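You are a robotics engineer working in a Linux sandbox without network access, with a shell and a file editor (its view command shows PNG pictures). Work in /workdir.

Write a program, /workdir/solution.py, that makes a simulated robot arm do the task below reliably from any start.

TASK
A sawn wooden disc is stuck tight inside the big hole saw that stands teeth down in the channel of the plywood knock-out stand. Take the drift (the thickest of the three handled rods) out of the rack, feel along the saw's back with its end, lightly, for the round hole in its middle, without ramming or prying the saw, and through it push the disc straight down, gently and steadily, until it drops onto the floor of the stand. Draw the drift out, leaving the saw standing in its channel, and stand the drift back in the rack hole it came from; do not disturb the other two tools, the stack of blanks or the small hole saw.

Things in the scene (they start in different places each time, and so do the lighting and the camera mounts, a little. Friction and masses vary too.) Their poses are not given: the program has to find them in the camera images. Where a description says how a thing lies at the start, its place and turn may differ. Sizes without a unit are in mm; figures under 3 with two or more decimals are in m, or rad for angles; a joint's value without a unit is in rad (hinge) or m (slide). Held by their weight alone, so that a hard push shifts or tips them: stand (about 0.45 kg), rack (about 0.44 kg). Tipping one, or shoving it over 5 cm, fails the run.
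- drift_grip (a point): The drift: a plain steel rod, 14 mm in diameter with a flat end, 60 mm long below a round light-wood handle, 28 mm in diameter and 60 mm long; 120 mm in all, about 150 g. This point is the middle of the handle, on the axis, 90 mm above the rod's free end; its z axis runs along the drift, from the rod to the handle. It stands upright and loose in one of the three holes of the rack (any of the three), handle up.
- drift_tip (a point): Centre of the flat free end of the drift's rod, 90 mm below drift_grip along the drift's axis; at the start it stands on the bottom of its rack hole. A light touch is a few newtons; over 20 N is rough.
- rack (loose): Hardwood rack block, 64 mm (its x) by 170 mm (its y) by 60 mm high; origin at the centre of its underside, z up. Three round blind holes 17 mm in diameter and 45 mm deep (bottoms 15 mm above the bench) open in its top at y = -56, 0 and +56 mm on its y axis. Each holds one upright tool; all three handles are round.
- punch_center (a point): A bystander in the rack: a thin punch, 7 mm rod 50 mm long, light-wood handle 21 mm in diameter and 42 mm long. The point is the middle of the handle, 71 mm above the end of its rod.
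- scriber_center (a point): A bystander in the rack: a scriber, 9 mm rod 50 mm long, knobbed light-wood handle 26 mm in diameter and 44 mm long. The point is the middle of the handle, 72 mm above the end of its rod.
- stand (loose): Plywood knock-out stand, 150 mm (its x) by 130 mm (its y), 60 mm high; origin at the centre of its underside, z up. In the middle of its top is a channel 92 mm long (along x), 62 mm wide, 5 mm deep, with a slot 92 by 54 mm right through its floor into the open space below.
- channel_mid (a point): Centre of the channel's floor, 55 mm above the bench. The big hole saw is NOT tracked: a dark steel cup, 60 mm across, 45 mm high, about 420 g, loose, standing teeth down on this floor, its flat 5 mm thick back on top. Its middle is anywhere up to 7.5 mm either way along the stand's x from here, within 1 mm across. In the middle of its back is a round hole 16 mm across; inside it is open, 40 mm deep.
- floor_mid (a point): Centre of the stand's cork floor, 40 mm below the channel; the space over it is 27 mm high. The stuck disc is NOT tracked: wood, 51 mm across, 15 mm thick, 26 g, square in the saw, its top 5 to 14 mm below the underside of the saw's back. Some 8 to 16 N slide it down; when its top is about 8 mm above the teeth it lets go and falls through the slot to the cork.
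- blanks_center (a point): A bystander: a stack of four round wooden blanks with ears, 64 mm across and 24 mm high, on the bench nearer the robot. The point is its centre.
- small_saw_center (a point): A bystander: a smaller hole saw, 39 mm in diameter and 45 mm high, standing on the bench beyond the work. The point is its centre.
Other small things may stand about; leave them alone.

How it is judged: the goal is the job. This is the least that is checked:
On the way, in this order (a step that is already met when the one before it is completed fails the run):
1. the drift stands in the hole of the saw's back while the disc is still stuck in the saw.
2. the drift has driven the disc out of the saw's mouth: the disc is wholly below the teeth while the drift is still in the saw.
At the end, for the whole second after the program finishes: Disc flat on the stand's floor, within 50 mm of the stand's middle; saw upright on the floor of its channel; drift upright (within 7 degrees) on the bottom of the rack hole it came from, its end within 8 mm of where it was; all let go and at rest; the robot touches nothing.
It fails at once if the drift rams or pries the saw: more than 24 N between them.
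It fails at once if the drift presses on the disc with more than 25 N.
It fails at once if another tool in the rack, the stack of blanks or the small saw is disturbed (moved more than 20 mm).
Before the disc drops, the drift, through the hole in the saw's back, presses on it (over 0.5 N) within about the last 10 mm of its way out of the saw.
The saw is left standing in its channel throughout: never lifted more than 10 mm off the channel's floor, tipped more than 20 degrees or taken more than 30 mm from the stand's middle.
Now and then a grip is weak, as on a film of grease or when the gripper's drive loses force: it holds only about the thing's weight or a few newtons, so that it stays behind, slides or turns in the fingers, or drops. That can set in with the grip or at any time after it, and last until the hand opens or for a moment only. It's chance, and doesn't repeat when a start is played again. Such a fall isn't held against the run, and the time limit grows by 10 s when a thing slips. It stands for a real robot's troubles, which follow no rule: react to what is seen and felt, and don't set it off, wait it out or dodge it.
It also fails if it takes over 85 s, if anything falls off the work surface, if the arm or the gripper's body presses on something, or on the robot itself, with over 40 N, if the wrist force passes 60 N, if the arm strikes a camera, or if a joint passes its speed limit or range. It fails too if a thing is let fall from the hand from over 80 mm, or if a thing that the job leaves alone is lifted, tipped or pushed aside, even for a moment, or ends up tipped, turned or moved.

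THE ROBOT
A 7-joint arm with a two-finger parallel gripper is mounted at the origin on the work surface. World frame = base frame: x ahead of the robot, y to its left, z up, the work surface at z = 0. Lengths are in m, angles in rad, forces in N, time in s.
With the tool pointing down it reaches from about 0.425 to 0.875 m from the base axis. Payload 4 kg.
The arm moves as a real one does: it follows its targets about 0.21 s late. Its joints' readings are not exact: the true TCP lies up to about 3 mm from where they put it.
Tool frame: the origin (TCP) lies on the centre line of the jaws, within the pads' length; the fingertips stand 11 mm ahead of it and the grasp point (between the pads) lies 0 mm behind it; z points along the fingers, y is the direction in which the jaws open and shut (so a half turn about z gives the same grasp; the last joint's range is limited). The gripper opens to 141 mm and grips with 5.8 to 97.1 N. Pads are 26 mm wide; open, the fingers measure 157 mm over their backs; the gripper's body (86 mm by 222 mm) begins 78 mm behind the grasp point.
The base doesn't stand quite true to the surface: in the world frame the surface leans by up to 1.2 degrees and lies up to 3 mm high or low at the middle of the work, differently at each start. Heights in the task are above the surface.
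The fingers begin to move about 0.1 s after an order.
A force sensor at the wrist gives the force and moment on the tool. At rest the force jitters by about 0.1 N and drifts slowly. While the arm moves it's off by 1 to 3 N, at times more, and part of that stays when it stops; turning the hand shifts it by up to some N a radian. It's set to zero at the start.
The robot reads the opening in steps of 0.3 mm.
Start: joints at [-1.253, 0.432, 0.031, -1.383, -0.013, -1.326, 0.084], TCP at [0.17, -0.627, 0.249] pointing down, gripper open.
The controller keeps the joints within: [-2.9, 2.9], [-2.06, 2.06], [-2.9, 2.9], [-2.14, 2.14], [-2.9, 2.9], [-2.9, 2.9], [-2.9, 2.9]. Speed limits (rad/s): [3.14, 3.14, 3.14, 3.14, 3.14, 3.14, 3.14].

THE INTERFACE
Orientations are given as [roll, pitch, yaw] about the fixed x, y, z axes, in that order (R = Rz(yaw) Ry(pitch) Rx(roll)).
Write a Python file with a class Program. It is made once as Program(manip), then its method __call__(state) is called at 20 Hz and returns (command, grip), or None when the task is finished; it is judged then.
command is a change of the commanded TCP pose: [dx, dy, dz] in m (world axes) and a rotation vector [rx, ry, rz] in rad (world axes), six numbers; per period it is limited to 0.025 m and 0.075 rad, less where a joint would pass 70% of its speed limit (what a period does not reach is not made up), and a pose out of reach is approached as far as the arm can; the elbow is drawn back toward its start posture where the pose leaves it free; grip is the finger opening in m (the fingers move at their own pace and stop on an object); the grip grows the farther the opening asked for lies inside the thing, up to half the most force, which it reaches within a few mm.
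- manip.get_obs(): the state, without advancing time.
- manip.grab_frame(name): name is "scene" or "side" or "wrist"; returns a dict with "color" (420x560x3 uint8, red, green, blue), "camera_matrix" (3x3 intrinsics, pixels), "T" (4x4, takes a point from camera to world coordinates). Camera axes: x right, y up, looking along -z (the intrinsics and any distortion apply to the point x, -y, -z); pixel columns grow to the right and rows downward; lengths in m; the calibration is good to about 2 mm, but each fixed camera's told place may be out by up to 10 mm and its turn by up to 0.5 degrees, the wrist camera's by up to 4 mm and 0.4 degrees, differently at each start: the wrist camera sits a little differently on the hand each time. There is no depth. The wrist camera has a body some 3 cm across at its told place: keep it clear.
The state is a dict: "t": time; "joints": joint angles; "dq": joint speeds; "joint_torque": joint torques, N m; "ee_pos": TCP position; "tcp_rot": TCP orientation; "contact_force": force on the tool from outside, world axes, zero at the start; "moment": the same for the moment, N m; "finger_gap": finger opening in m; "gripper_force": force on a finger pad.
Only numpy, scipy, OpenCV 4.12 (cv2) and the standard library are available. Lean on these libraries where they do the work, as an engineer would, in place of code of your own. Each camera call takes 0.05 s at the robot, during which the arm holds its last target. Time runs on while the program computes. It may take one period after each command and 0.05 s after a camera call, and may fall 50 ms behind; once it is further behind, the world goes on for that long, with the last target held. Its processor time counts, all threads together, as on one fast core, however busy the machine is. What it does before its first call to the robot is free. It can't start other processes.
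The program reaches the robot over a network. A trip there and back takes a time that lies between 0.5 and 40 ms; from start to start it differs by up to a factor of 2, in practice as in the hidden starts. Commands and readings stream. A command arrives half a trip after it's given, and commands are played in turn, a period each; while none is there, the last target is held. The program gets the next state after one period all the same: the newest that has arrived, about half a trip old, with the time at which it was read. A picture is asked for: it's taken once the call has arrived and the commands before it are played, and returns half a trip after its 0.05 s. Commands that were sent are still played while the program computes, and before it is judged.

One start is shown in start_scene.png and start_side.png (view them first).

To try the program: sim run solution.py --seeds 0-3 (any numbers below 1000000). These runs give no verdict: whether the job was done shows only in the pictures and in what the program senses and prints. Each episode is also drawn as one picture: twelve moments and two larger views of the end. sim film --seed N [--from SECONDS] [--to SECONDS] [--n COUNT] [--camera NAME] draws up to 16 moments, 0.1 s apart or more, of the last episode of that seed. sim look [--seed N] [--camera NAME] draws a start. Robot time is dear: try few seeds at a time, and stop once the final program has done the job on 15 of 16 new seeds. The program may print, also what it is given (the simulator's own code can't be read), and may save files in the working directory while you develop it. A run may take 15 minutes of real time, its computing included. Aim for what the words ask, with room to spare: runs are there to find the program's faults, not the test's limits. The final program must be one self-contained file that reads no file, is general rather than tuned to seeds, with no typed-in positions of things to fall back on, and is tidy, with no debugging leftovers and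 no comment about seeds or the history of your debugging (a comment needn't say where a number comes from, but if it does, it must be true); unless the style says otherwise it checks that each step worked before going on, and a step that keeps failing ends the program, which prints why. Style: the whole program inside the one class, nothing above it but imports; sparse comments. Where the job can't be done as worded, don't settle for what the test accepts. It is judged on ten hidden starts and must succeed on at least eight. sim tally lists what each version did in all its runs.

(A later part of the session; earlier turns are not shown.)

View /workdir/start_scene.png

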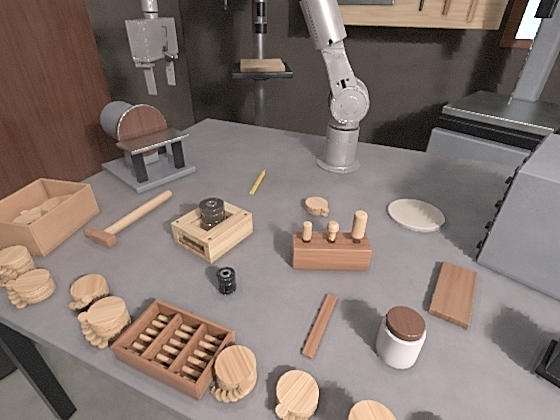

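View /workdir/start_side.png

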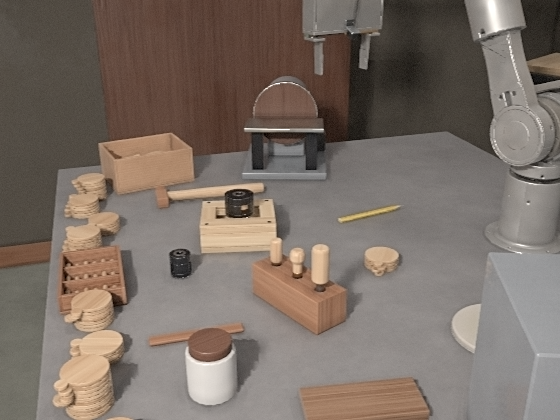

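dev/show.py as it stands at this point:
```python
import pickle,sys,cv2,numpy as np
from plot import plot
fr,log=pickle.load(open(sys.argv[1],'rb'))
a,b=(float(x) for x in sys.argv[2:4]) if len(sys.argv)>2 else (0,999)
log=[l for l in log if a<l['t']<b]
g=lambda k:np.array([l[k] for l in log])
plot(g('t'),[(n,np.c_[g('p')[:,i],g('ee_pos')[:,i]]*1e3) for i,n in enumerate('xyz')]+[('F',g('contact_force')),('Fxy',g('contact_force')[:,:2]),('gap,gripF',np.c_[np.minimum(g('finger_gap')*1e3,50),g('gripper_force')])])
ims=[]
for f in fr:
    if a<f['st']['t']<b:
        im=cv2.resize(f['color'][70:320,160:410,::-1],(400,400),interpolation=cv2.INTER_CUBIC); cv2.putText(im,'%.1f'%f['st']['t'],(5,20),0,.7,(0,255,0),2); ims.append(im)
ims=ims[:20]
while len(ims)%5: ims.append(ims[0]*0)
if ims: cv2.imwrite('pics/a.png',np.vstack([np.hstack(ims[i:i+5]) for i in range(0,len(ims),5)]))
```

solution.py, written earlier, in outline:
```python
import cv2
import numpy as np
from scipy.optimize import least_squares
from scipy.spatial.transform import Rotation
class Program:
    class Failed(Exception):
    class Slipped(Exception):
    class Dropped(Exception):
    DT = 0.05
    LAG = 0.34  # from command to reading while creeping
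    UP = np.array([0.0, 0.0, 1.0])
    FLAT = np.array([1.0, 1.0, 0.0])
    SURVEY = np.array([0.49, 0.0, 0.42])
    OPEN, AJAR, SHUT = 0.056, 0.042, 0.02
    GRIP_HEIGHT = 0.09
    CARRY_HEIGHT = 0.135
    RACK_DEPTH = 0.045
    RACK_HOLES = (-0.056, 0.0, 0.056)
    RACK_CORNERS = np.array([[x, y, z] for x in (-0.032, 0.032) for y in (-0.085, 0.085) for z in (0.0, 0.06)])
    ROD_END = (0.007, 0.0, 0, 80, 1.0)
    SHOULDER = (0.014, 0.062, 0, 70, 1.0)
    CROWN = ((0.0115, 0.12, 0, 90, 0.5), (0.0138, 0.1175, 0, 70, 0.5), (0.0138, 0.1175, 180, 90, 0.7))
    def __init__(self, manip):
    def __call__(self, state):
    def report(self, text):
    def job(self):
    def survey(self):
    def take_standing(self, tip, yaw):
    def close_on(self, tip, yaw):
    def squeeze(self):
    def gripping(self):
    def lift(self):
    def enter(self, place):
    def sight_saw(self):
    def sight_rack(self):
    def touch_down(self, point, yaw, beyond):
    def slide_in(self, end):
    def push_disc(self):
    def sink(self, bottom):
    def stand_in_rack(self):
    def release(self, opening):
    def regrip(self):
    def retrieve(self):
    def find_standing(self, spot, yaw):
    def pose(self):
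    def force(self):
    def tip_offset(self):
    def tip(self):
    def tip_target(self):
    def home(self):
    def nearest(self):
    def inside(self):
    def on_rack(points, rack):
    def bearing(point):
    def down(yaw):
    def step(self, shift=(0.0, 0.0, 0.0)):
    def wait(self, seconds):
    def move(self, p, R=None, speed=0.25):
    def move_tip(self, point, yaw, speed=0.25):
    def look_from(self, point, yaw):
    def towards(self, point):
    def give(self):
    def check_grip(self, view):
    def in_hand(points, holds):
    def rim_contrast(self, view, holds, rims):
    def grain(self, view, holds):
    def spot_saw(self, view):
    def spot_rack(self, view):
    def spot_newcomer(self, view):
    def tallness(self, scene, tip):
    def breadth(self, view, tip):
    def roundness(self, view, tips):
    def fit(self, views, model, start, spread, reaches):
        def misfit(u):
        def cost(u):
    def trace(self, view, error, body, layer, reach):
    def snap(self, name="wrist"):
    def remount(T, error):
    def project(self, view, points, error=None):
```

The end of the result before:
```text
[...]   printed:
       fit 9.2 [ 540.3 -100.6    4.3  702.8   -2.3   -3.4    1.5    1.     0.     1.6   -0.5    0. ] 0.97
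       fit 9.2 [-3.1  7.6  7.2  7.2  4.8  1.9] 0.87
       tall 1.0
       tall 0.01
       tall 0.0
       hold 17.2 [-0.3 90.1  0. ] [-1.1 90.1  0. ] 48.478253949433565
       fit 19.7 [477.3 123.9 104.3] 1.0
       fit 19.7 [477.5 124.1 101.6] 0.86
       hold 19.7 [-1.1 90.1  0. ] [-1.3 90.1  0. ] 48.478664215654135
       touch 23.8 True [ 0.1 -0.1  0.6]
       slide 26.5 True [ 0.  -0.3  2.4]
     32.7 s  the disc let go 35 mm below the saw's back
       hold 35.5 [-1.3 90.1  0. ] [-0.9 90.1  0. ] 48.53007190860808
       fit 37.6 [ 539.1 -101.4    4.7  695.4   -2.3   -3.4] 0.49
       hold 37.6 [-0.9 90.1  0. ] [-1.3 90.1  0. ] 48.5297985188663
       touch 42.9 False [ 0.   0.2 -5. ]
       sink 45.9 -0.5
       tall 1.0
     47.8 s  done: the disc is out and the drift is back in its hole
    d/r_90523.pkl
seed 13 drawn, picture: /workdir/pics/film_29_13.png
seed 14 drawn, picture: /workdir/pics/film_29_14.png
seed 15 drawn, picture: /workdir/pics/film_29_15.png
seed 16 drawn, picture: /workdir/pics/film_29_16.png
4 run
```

```bash
cd /workdir; cat > dev/off.py <<'E'
import sys,pickle,numpy as np,cv2
sys.path.insert(0,'.')
from solution import *
np.set_printoptions(precision=1,suppress=True,linewidth=200)
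class M:
    def get_obs(s): return s.log[0]
    def grab_frame(s,n): return s.f
def load(n):
    m=M(); m.fr,m.log=pickle.load(open('d/r_%s.pkl'%n,'rb')); P=Program(m)
    P.mount=next((f['mount'] for f in m.fr if 'mount' in f),np.zeros(6)); V=[]
    for f in m.fr: m.f=f; V.append(P.snap(f['name']))
    return P,V,m.log
E
cat > dev/v.py <<'E'
from off import *
for n in sys.argv[1:]:
    P,V,log=load(n); c,yaw=P.spot_rack(V[0])
    model=lambda x:(None,[(P.on_rack(P.RACK_CORNERS,x),'chroma',10)])
    x,q=P.fit(V[2:4],model,[*c,yaw,0,0],[.02,.02,.008,.1,.01,.01],(14,6,3,3)); print(n)
    for v in V[2:]:
        if v['name']=='wrist' and np.linalg.norm((v['st']['ee_pos']-c)[:2])<.12:
            y,q=P.fit([v],model,x,[.003,.003,.001,.02,.0001,.0001],(3,2)); print('  %.1f'%v['st']['t'],(y-x)[:4]*1e3,round(q,2))
    S=[v for v in V if v['name']=='scene']
    e,_=P.fit(S[:1],lambda e:(e,model(x)[1]),np.zeros(6),[.005]*6,(10,5,3))
    r=[P.fit([v],lambda y:(e,model(y)[1]),x,[.003,.003,.00001,.02,.0001,.0001],(3,2))[0] for v in S]; print('  scene',(r[-1]-r[0])[:4]*1e3)
E
python3 dev/v.py 82996 48580 80511 90523;  python3 dev/show.py d/r_48580.pkl 10 60
```

View /workdir/pics/p.png

View /workdir/pics/film_29_14.png

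```text
82996
  6.2 [-0.   0.  -0.3  0.2] 1.0
  9.2 [0.  0.  0.3 0. ] 1.0
  13.9 [-0.6  0.5  0.3 -0.4] 0.6
  15.5 [-0.7  0.3  0.2  0. ] 0.65
  16.9 [-1.2 -0.2  0.4 -1.3] 0.76
  37.9 [-1.1 -0.1  0.8 -0.9] 0.79
  scene [-0.3 -0.2 -0.   0.3]
48580
  6.2 [-0.   0.  -0.   0.2] 0.92
  9.2 [ 0.   0.  -0.  -0.2] 0.99
  14.0 [-1.3 -0.5  0.2 -4.8] 0.2
  15.6 [-1.8  0.7  0.1 -5.5] 0.21
  17.1 [-2.6  1.7 -0.1 -5.2] 0.32
  38.1 [-2.4  0.9  0.8  0.2] 0.31
  scene [-0.1  0.1 -0.   0.1]
80511
  6.1 [ 0.   0.  -0.1 -0.1] 0.99
  9.1 [0.  0.  0.1 0.3] 1.0
  13.8 [ 1.   0.2  0.9 -1. ] 0.58
  15.4 [ 0.9  0.1  0.8 -3.2] 0.58
  16.9 [ 0.8 -0.8  0.7 -3.7] 0.74
  36.7 [ 0.9 -1.1  0.7 -3.2] 0.74
  scene [-0.1  0.  -0.  -2.3]
90523
  6.3 [-0.   0.  -0.3  1. ] 0.94
  9.3 [-0.   0.   0.2 -0.7] 1.0
  14.2 [-0.6 -0.7 -0.1 -5.4] 0.24
  15.8 [-1.  -0.4  0.  -5.8] 0.26
  17.3 [-1.9 -0.9  0.2 -0.4] 0.41
  37.7 [-1.4 -0.8  0.4 -7.1] 0.41
  scene [-0.1  0.  -0.  -0.3]
```

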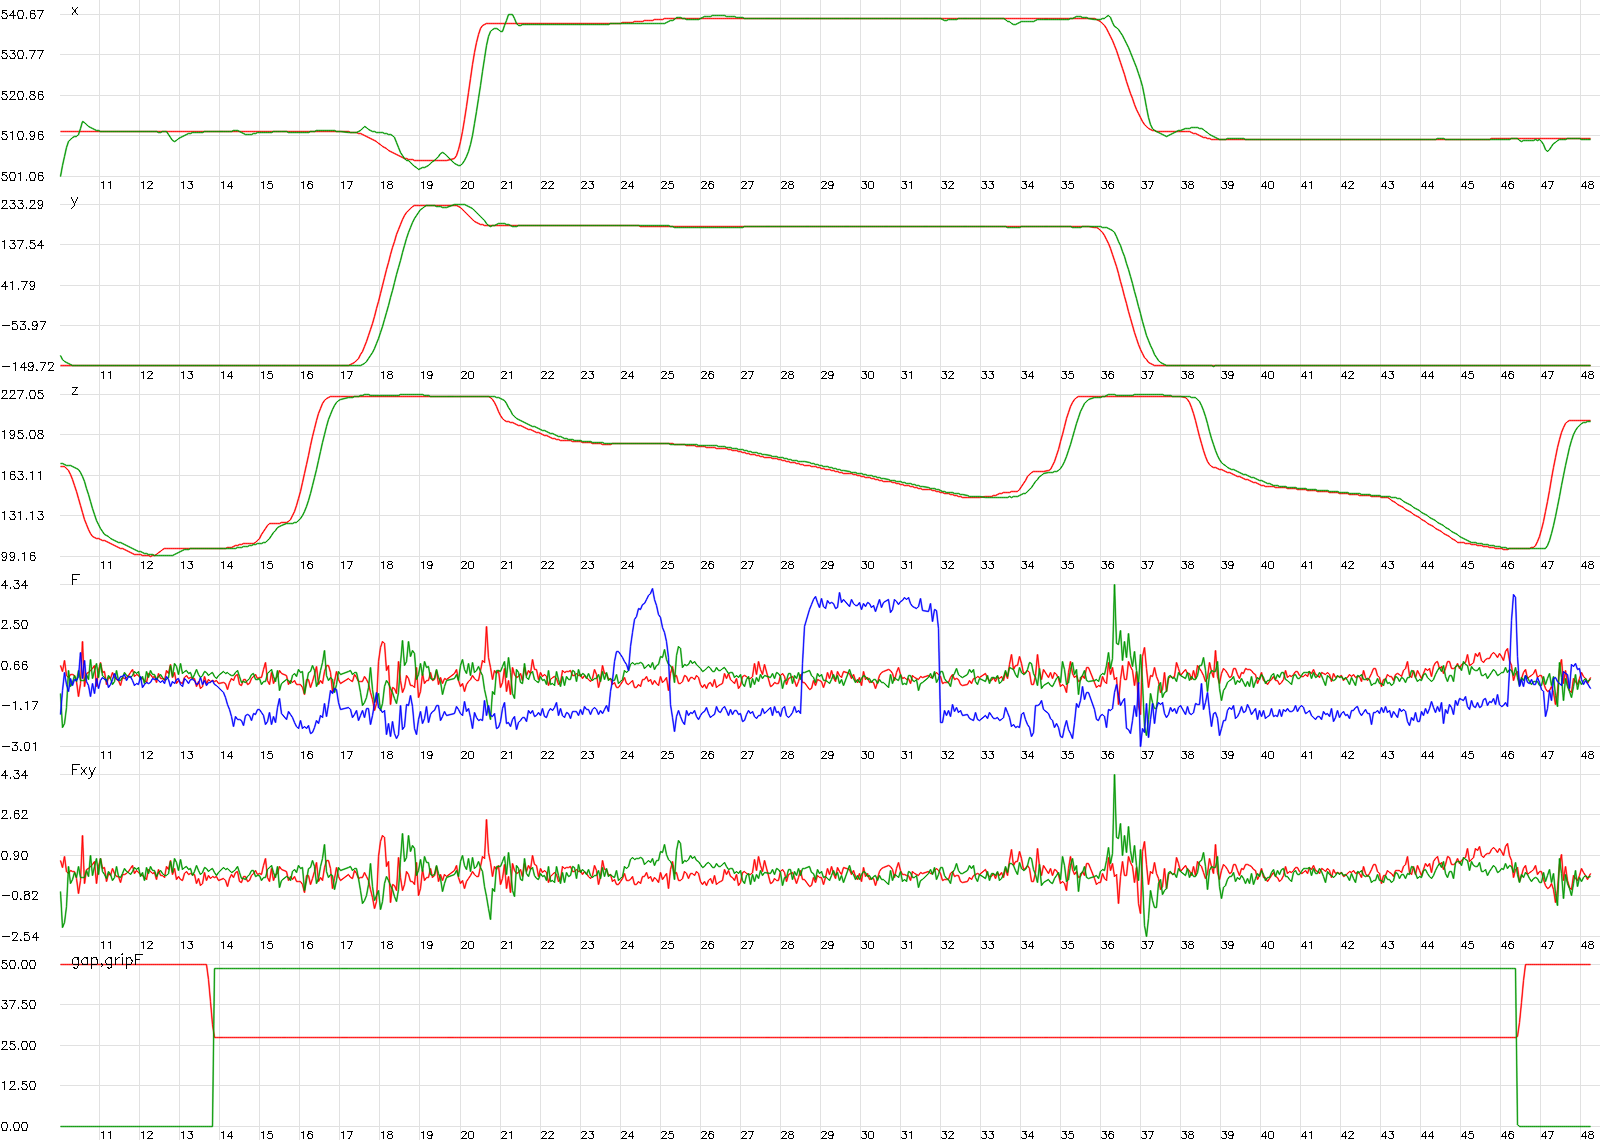

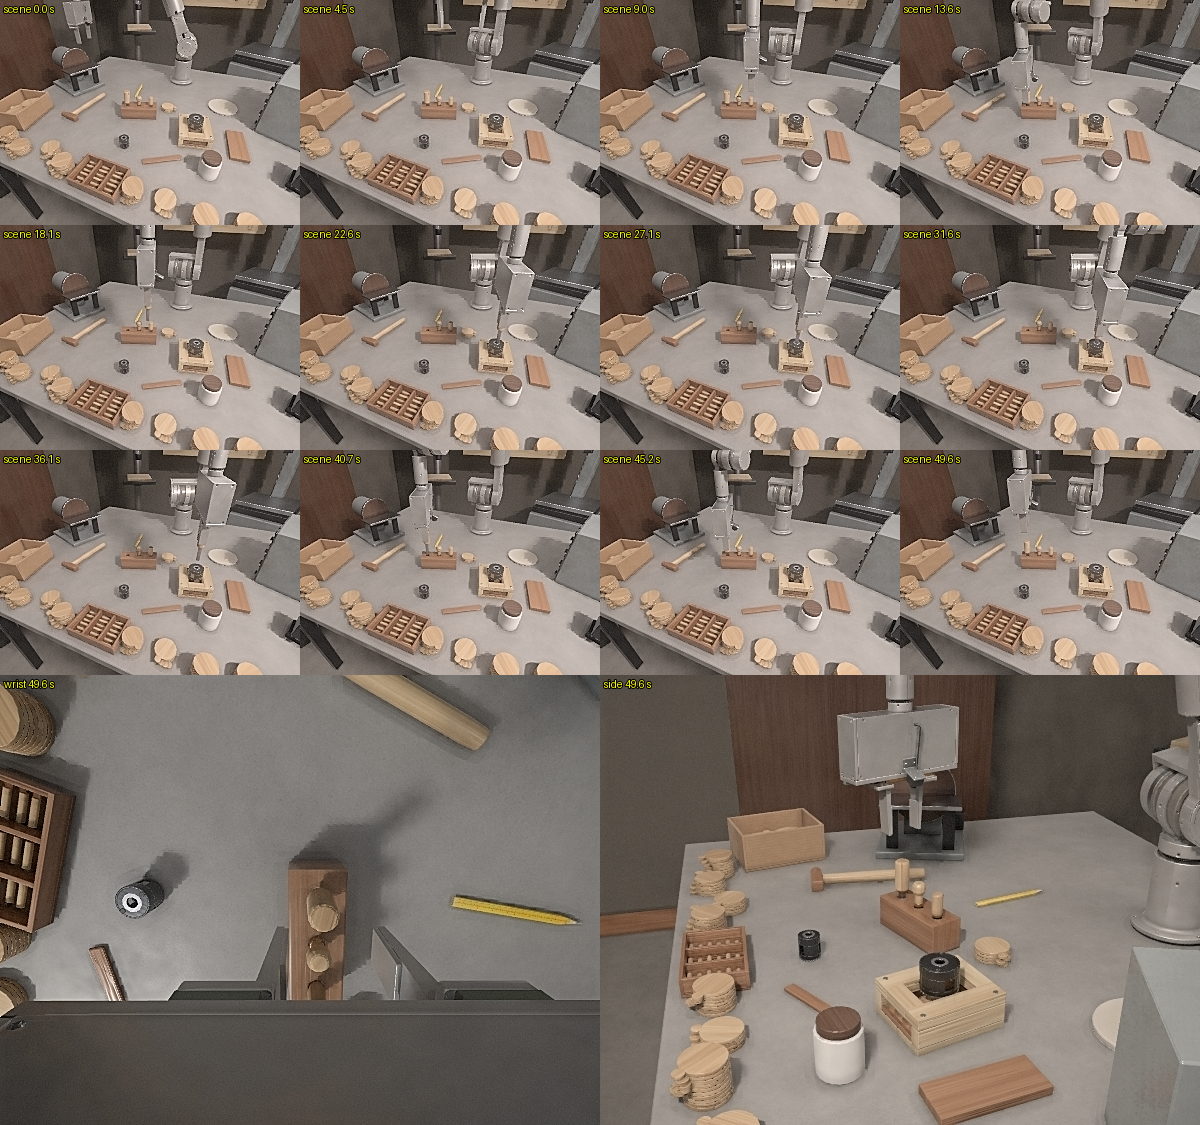

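```bash
cd /workdir; cat > dev/v.py <<'E'
from off import *
rows=[]
for n in sys.argv[1:]:
    P,V,log=load(n); c,yaw=P.spot_rack(V[0])
    model=lambda x:(None,[(P.on_rack(P.RACK_CORNERS,x),'chroma',10)])
    x,q=P.fit(V[2:4],model,[*c,yaw,0,0],[.02,.02,.008,.1,.01,.01],(14,6,3,3)); ims=[]
    for v in (V[3],V[4],V[6],V[-2]):
        print(v['st']['t'],v['st']['tcp_rot']*1e3,v['st']['joints']*1e3)
        k=4;o=np.array([240,50]); im=cv2.resize(v['color'][50:290,240:360,::-1],None,fx=k,fy=k,interpolation=cv2.INTER_CUBIC)
        f=lambda p:((P.project(v,P.on_rack(p,x))-o+.5)*k-.5).round().astype(np.int32)
        cv2.polylines(im,[f(P.RACK_CORNERS[[1,3,7,5]])]+[f(P.circle(.0085,.06)+[0,y,0]) for y in P.RACK_HOLES],True,(0,255,0),1)
        ims.append(im)
    rows.append(np.hstack(ims))
cv2.imwrite('pics/a.png',np.vstack(rows))
E
python3 dev/v.py 48580 80511
```

View /workdir/pics/a.png

```text
9.2083 [-3140.6    -0.1 -1221.8] [  101.4   158.2  -102.6 -1931.8    18.8 -1051.5  1212.6]
14.0417 [-3141.      0.  -1192.7] [ -128.4   367.6   -81.3 -1851.8    37.   -923.1   966.1]
17.1167 [-3141.3     0.3 -1192.7] [ -137.4   246.3   -67.6 -1710.4    18.2 -1185.3   982.9]
38.075 [-3140.5     0.6 -1191.5] [  -63.4   264.3  -159.8 -1691.6    46.  -1188.7   956.6]
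9.1333 [3141.5    0.1 1309.5] [  146.3   149.8     7.2 -1937.9    -1.4 -1053.8 -1155.4]
13.775 [3140.9   -0.7 1317.1] [  329.6   268.7   -67.5 -1992.3    23.5  -880.3 -1067.5]
16.875 [-3141.3     0.2  1316. ] [  348.6   141.9   -86.2 -1837.9    13.2 -1162.7 -1057.9]
36.7417 [3141.3    0.7 1316.1] [  299.9   132.6   -29.9 -1844.      3.5 -1165.1 -1047.2]
```

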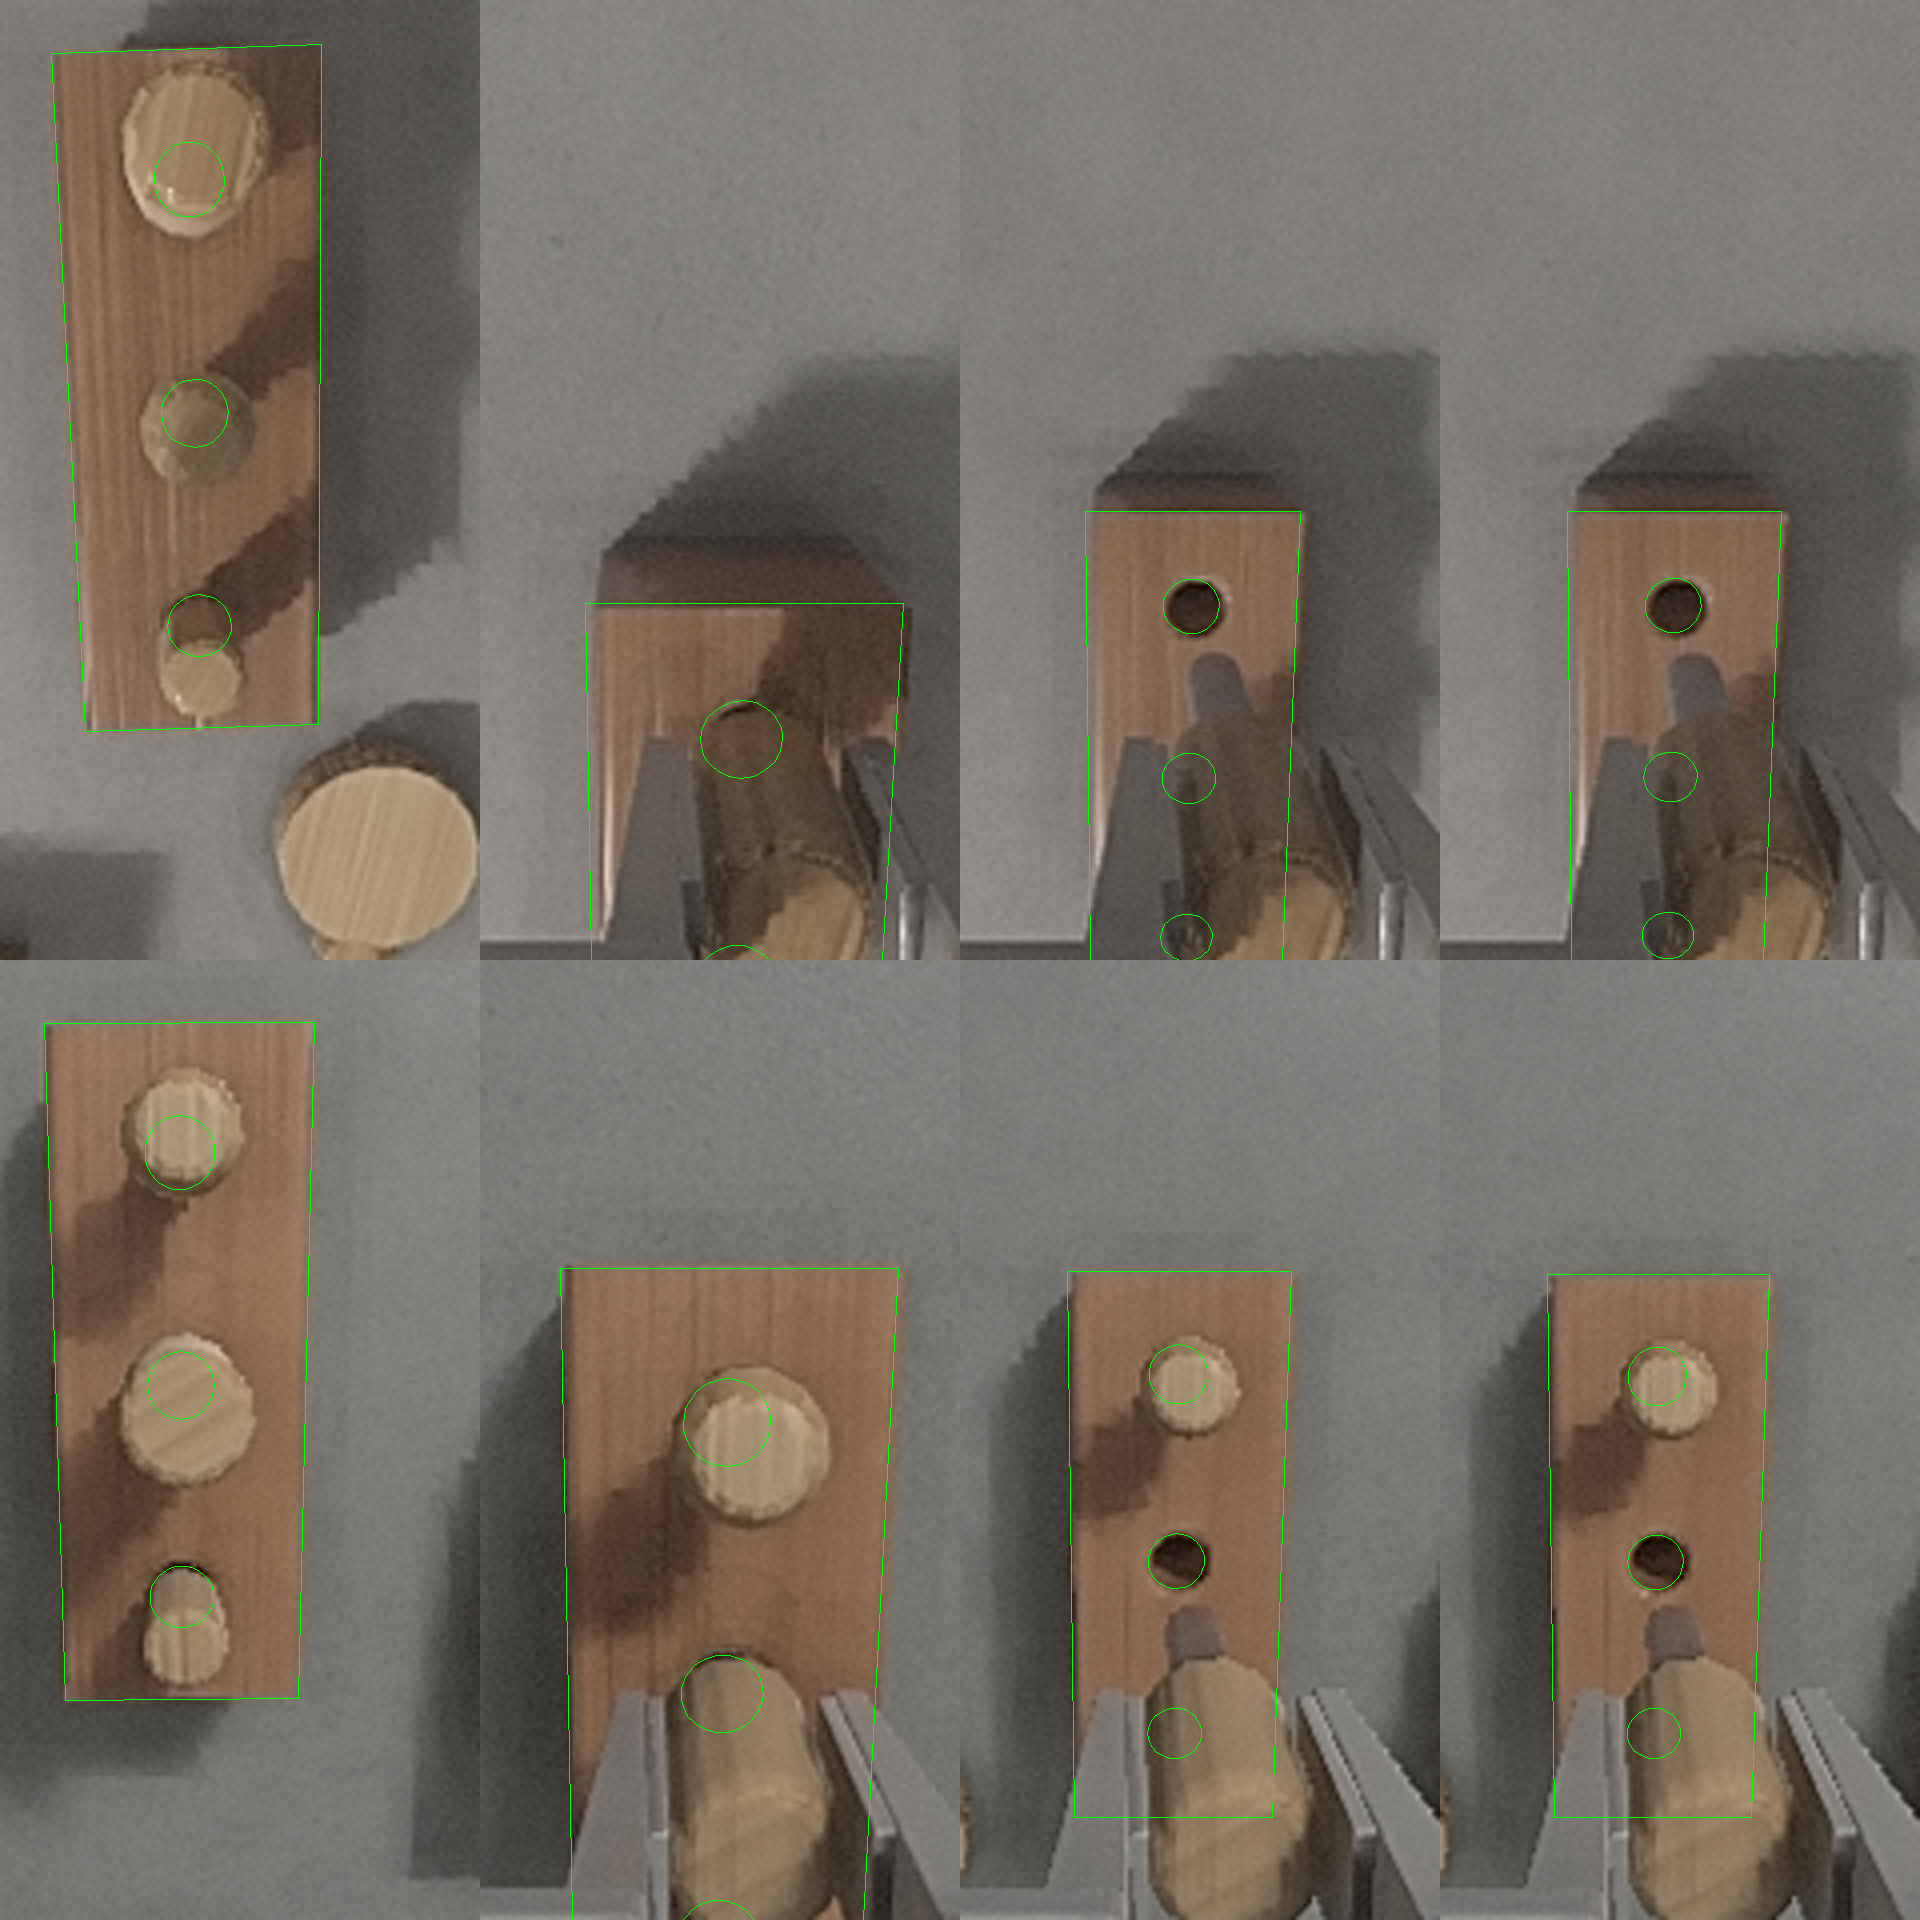

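```bash
cd /workdir; cat > dev/v.py <<'E'
from off import *
np.set_printoptions(precision=2)
for n in sys.argv[1:]:
    P,V,log=load(n); c,yaw=P.spot_rack(V[0])
    model=lambda x:(None,[(P.on_rack(P.RACK_CORNERS,x),'chroma',10)])
    x,q=P.fit(V[2:4],model,[*c,yaw,0,0],[.02,.02,.008,.1,.01,.01],(14,6,3,3)); print(n)
    for v in (V[2],V[3],V[6],V[-2]):
        body=P.on_rack(P.RACK_CORNERS,x); v['g3']=v['grey'][...,None].repeat(3,2); v['red']=v['rgb'][...,0];v['blue']=v['rgb'][...,2:].repeat(3,2);s=''
        for lay in ('chroma','g3','blue'):
            w,nn,f,st=P.trace(v,None,body,lay,3); at=P.project(v,w@body); d=f-at; ok=(st>10)&(at[:,1]<235)
            s+=' %s L R T B '%lay+str(np.array([np.median(d[m,a]) if m.any() else np.nan for a,m in ((0,ok&(nn[:,0]<-.9)),(0,ok&(nn[:,0]>.9)),(1,ok&(nn[:,1]<-.9)),(1,ok&(nn[:,1]>.9)))]))
        print('  ',s)
E
python3 dev/v.py 82996 48580 80511 90523
```

```text
82996
    chroma L R T B [ 0.01 -0.06  0.03 -0.12] g3 L R T B [-0.03 -0.1  -0.18 -0.48] blue L R T B [-0.03 -0.15 -0.16  0.04]
    chroma L R T B [-0.03 -0.01 -0.17  0.13] g3 L R T B [-0.27 -0.45 -0.23  0.11] blue L R T B [-0.25 -0.44 -0.12  0.11]
    chroma L R T B [ 1.02  1.13 -0.17   nan] g3 L R T B [ 0.66  0.46 -0.31   nan] blue L R T B [ 0.7   0.49 -0.35   nan]
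    chroma L R T B [ 0.96  1.12 -0.14   nan] g3 L R T B [ 0.59  0.47 -0.2    nan] blue L R T B [ 0.59  0.5  -0.15   nan]
48580
    chroma L R T B [-0.05  0.06  0.   -0.05] g3 L R T B [-0.18 -0.12  0.37 -0.97] blue L R T B [-0.16  0.01  0.19 -0.35]
    chroma L R T B [-0.04 -0.01  0.09 -0.01] g3 L R T B [ 0.35 -1.03  0.04 -0.  ] blue L R T B [ 0.09 -0.07  0.05  0.01]
    chroma L R T B [1.65 1.66  nan  nan] g3 L R T B [ 1.67  0.51 -2.73   nan] blue L R T B [ 1.36  0.68 -2.71   nan]
    chroma L R T B [1.45 1.65  nan  nan] g3 L R T B [ 1.47  0.5  -2.7    nan] blue L R T B [ 1.3   0.72 -2.7    nan]
80511
    chroma L R T B [-0.07 -0.04  0.08 -0.08] g3 L R T B [-0.35 -0.07  1.25 -0.87] blue L R T B [-0.13 -0.06 -0.42 -0.7 ]
    chroma L R T B [-0.04 -0.01 -0.15 -0.13] g3 L R T B [ 0.77 -1.22 -0.14 -0.3 ] blue L R T B [ 0.34  0.42  0.26 -0.31]
    chroma L R T B [0.81 0.99 0.47  nan] g3 L R T B [ 1.32 -0.08  0.5    nan] blue L R T B [1.27 1.45 0.99  nan]
    chroma L R T B [0.93 1.13 0.73  nan] g3 L R T B [1.37 0.19 0.77  nan] blue L R T B [ 1.33  1.38 -1.17   nan]
90523
    chroma L R T B [-0.03 -0.08  0.01 -0.1 ] g3 L R T B [-0.11 -0.09  2.17 -0.91] blue L R T B [-0.11 -0.    2.1  -0.81]
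    chroma L R T B [ 0.09 -0.1  -0.1    nan] g3 L R T B [ 2.04 -0.87 -0.     nan] blue L R T B [ 1.95 -0.33  0.01   nan]
    chroma L R T B [1.7  1.61 0.32  nan] g3 L R T B [ 2.68  0.92 -2.46   nan] blue L R T B [ 2.62  0.89 -2.42   nan]
    chroma L R T B [1.59 1.63 0.42  nan] g3 L R T B [ 2.66  0.95 -0.27   nan] blue L R T B [ 2.67  0.95 -0.27   nan]
```

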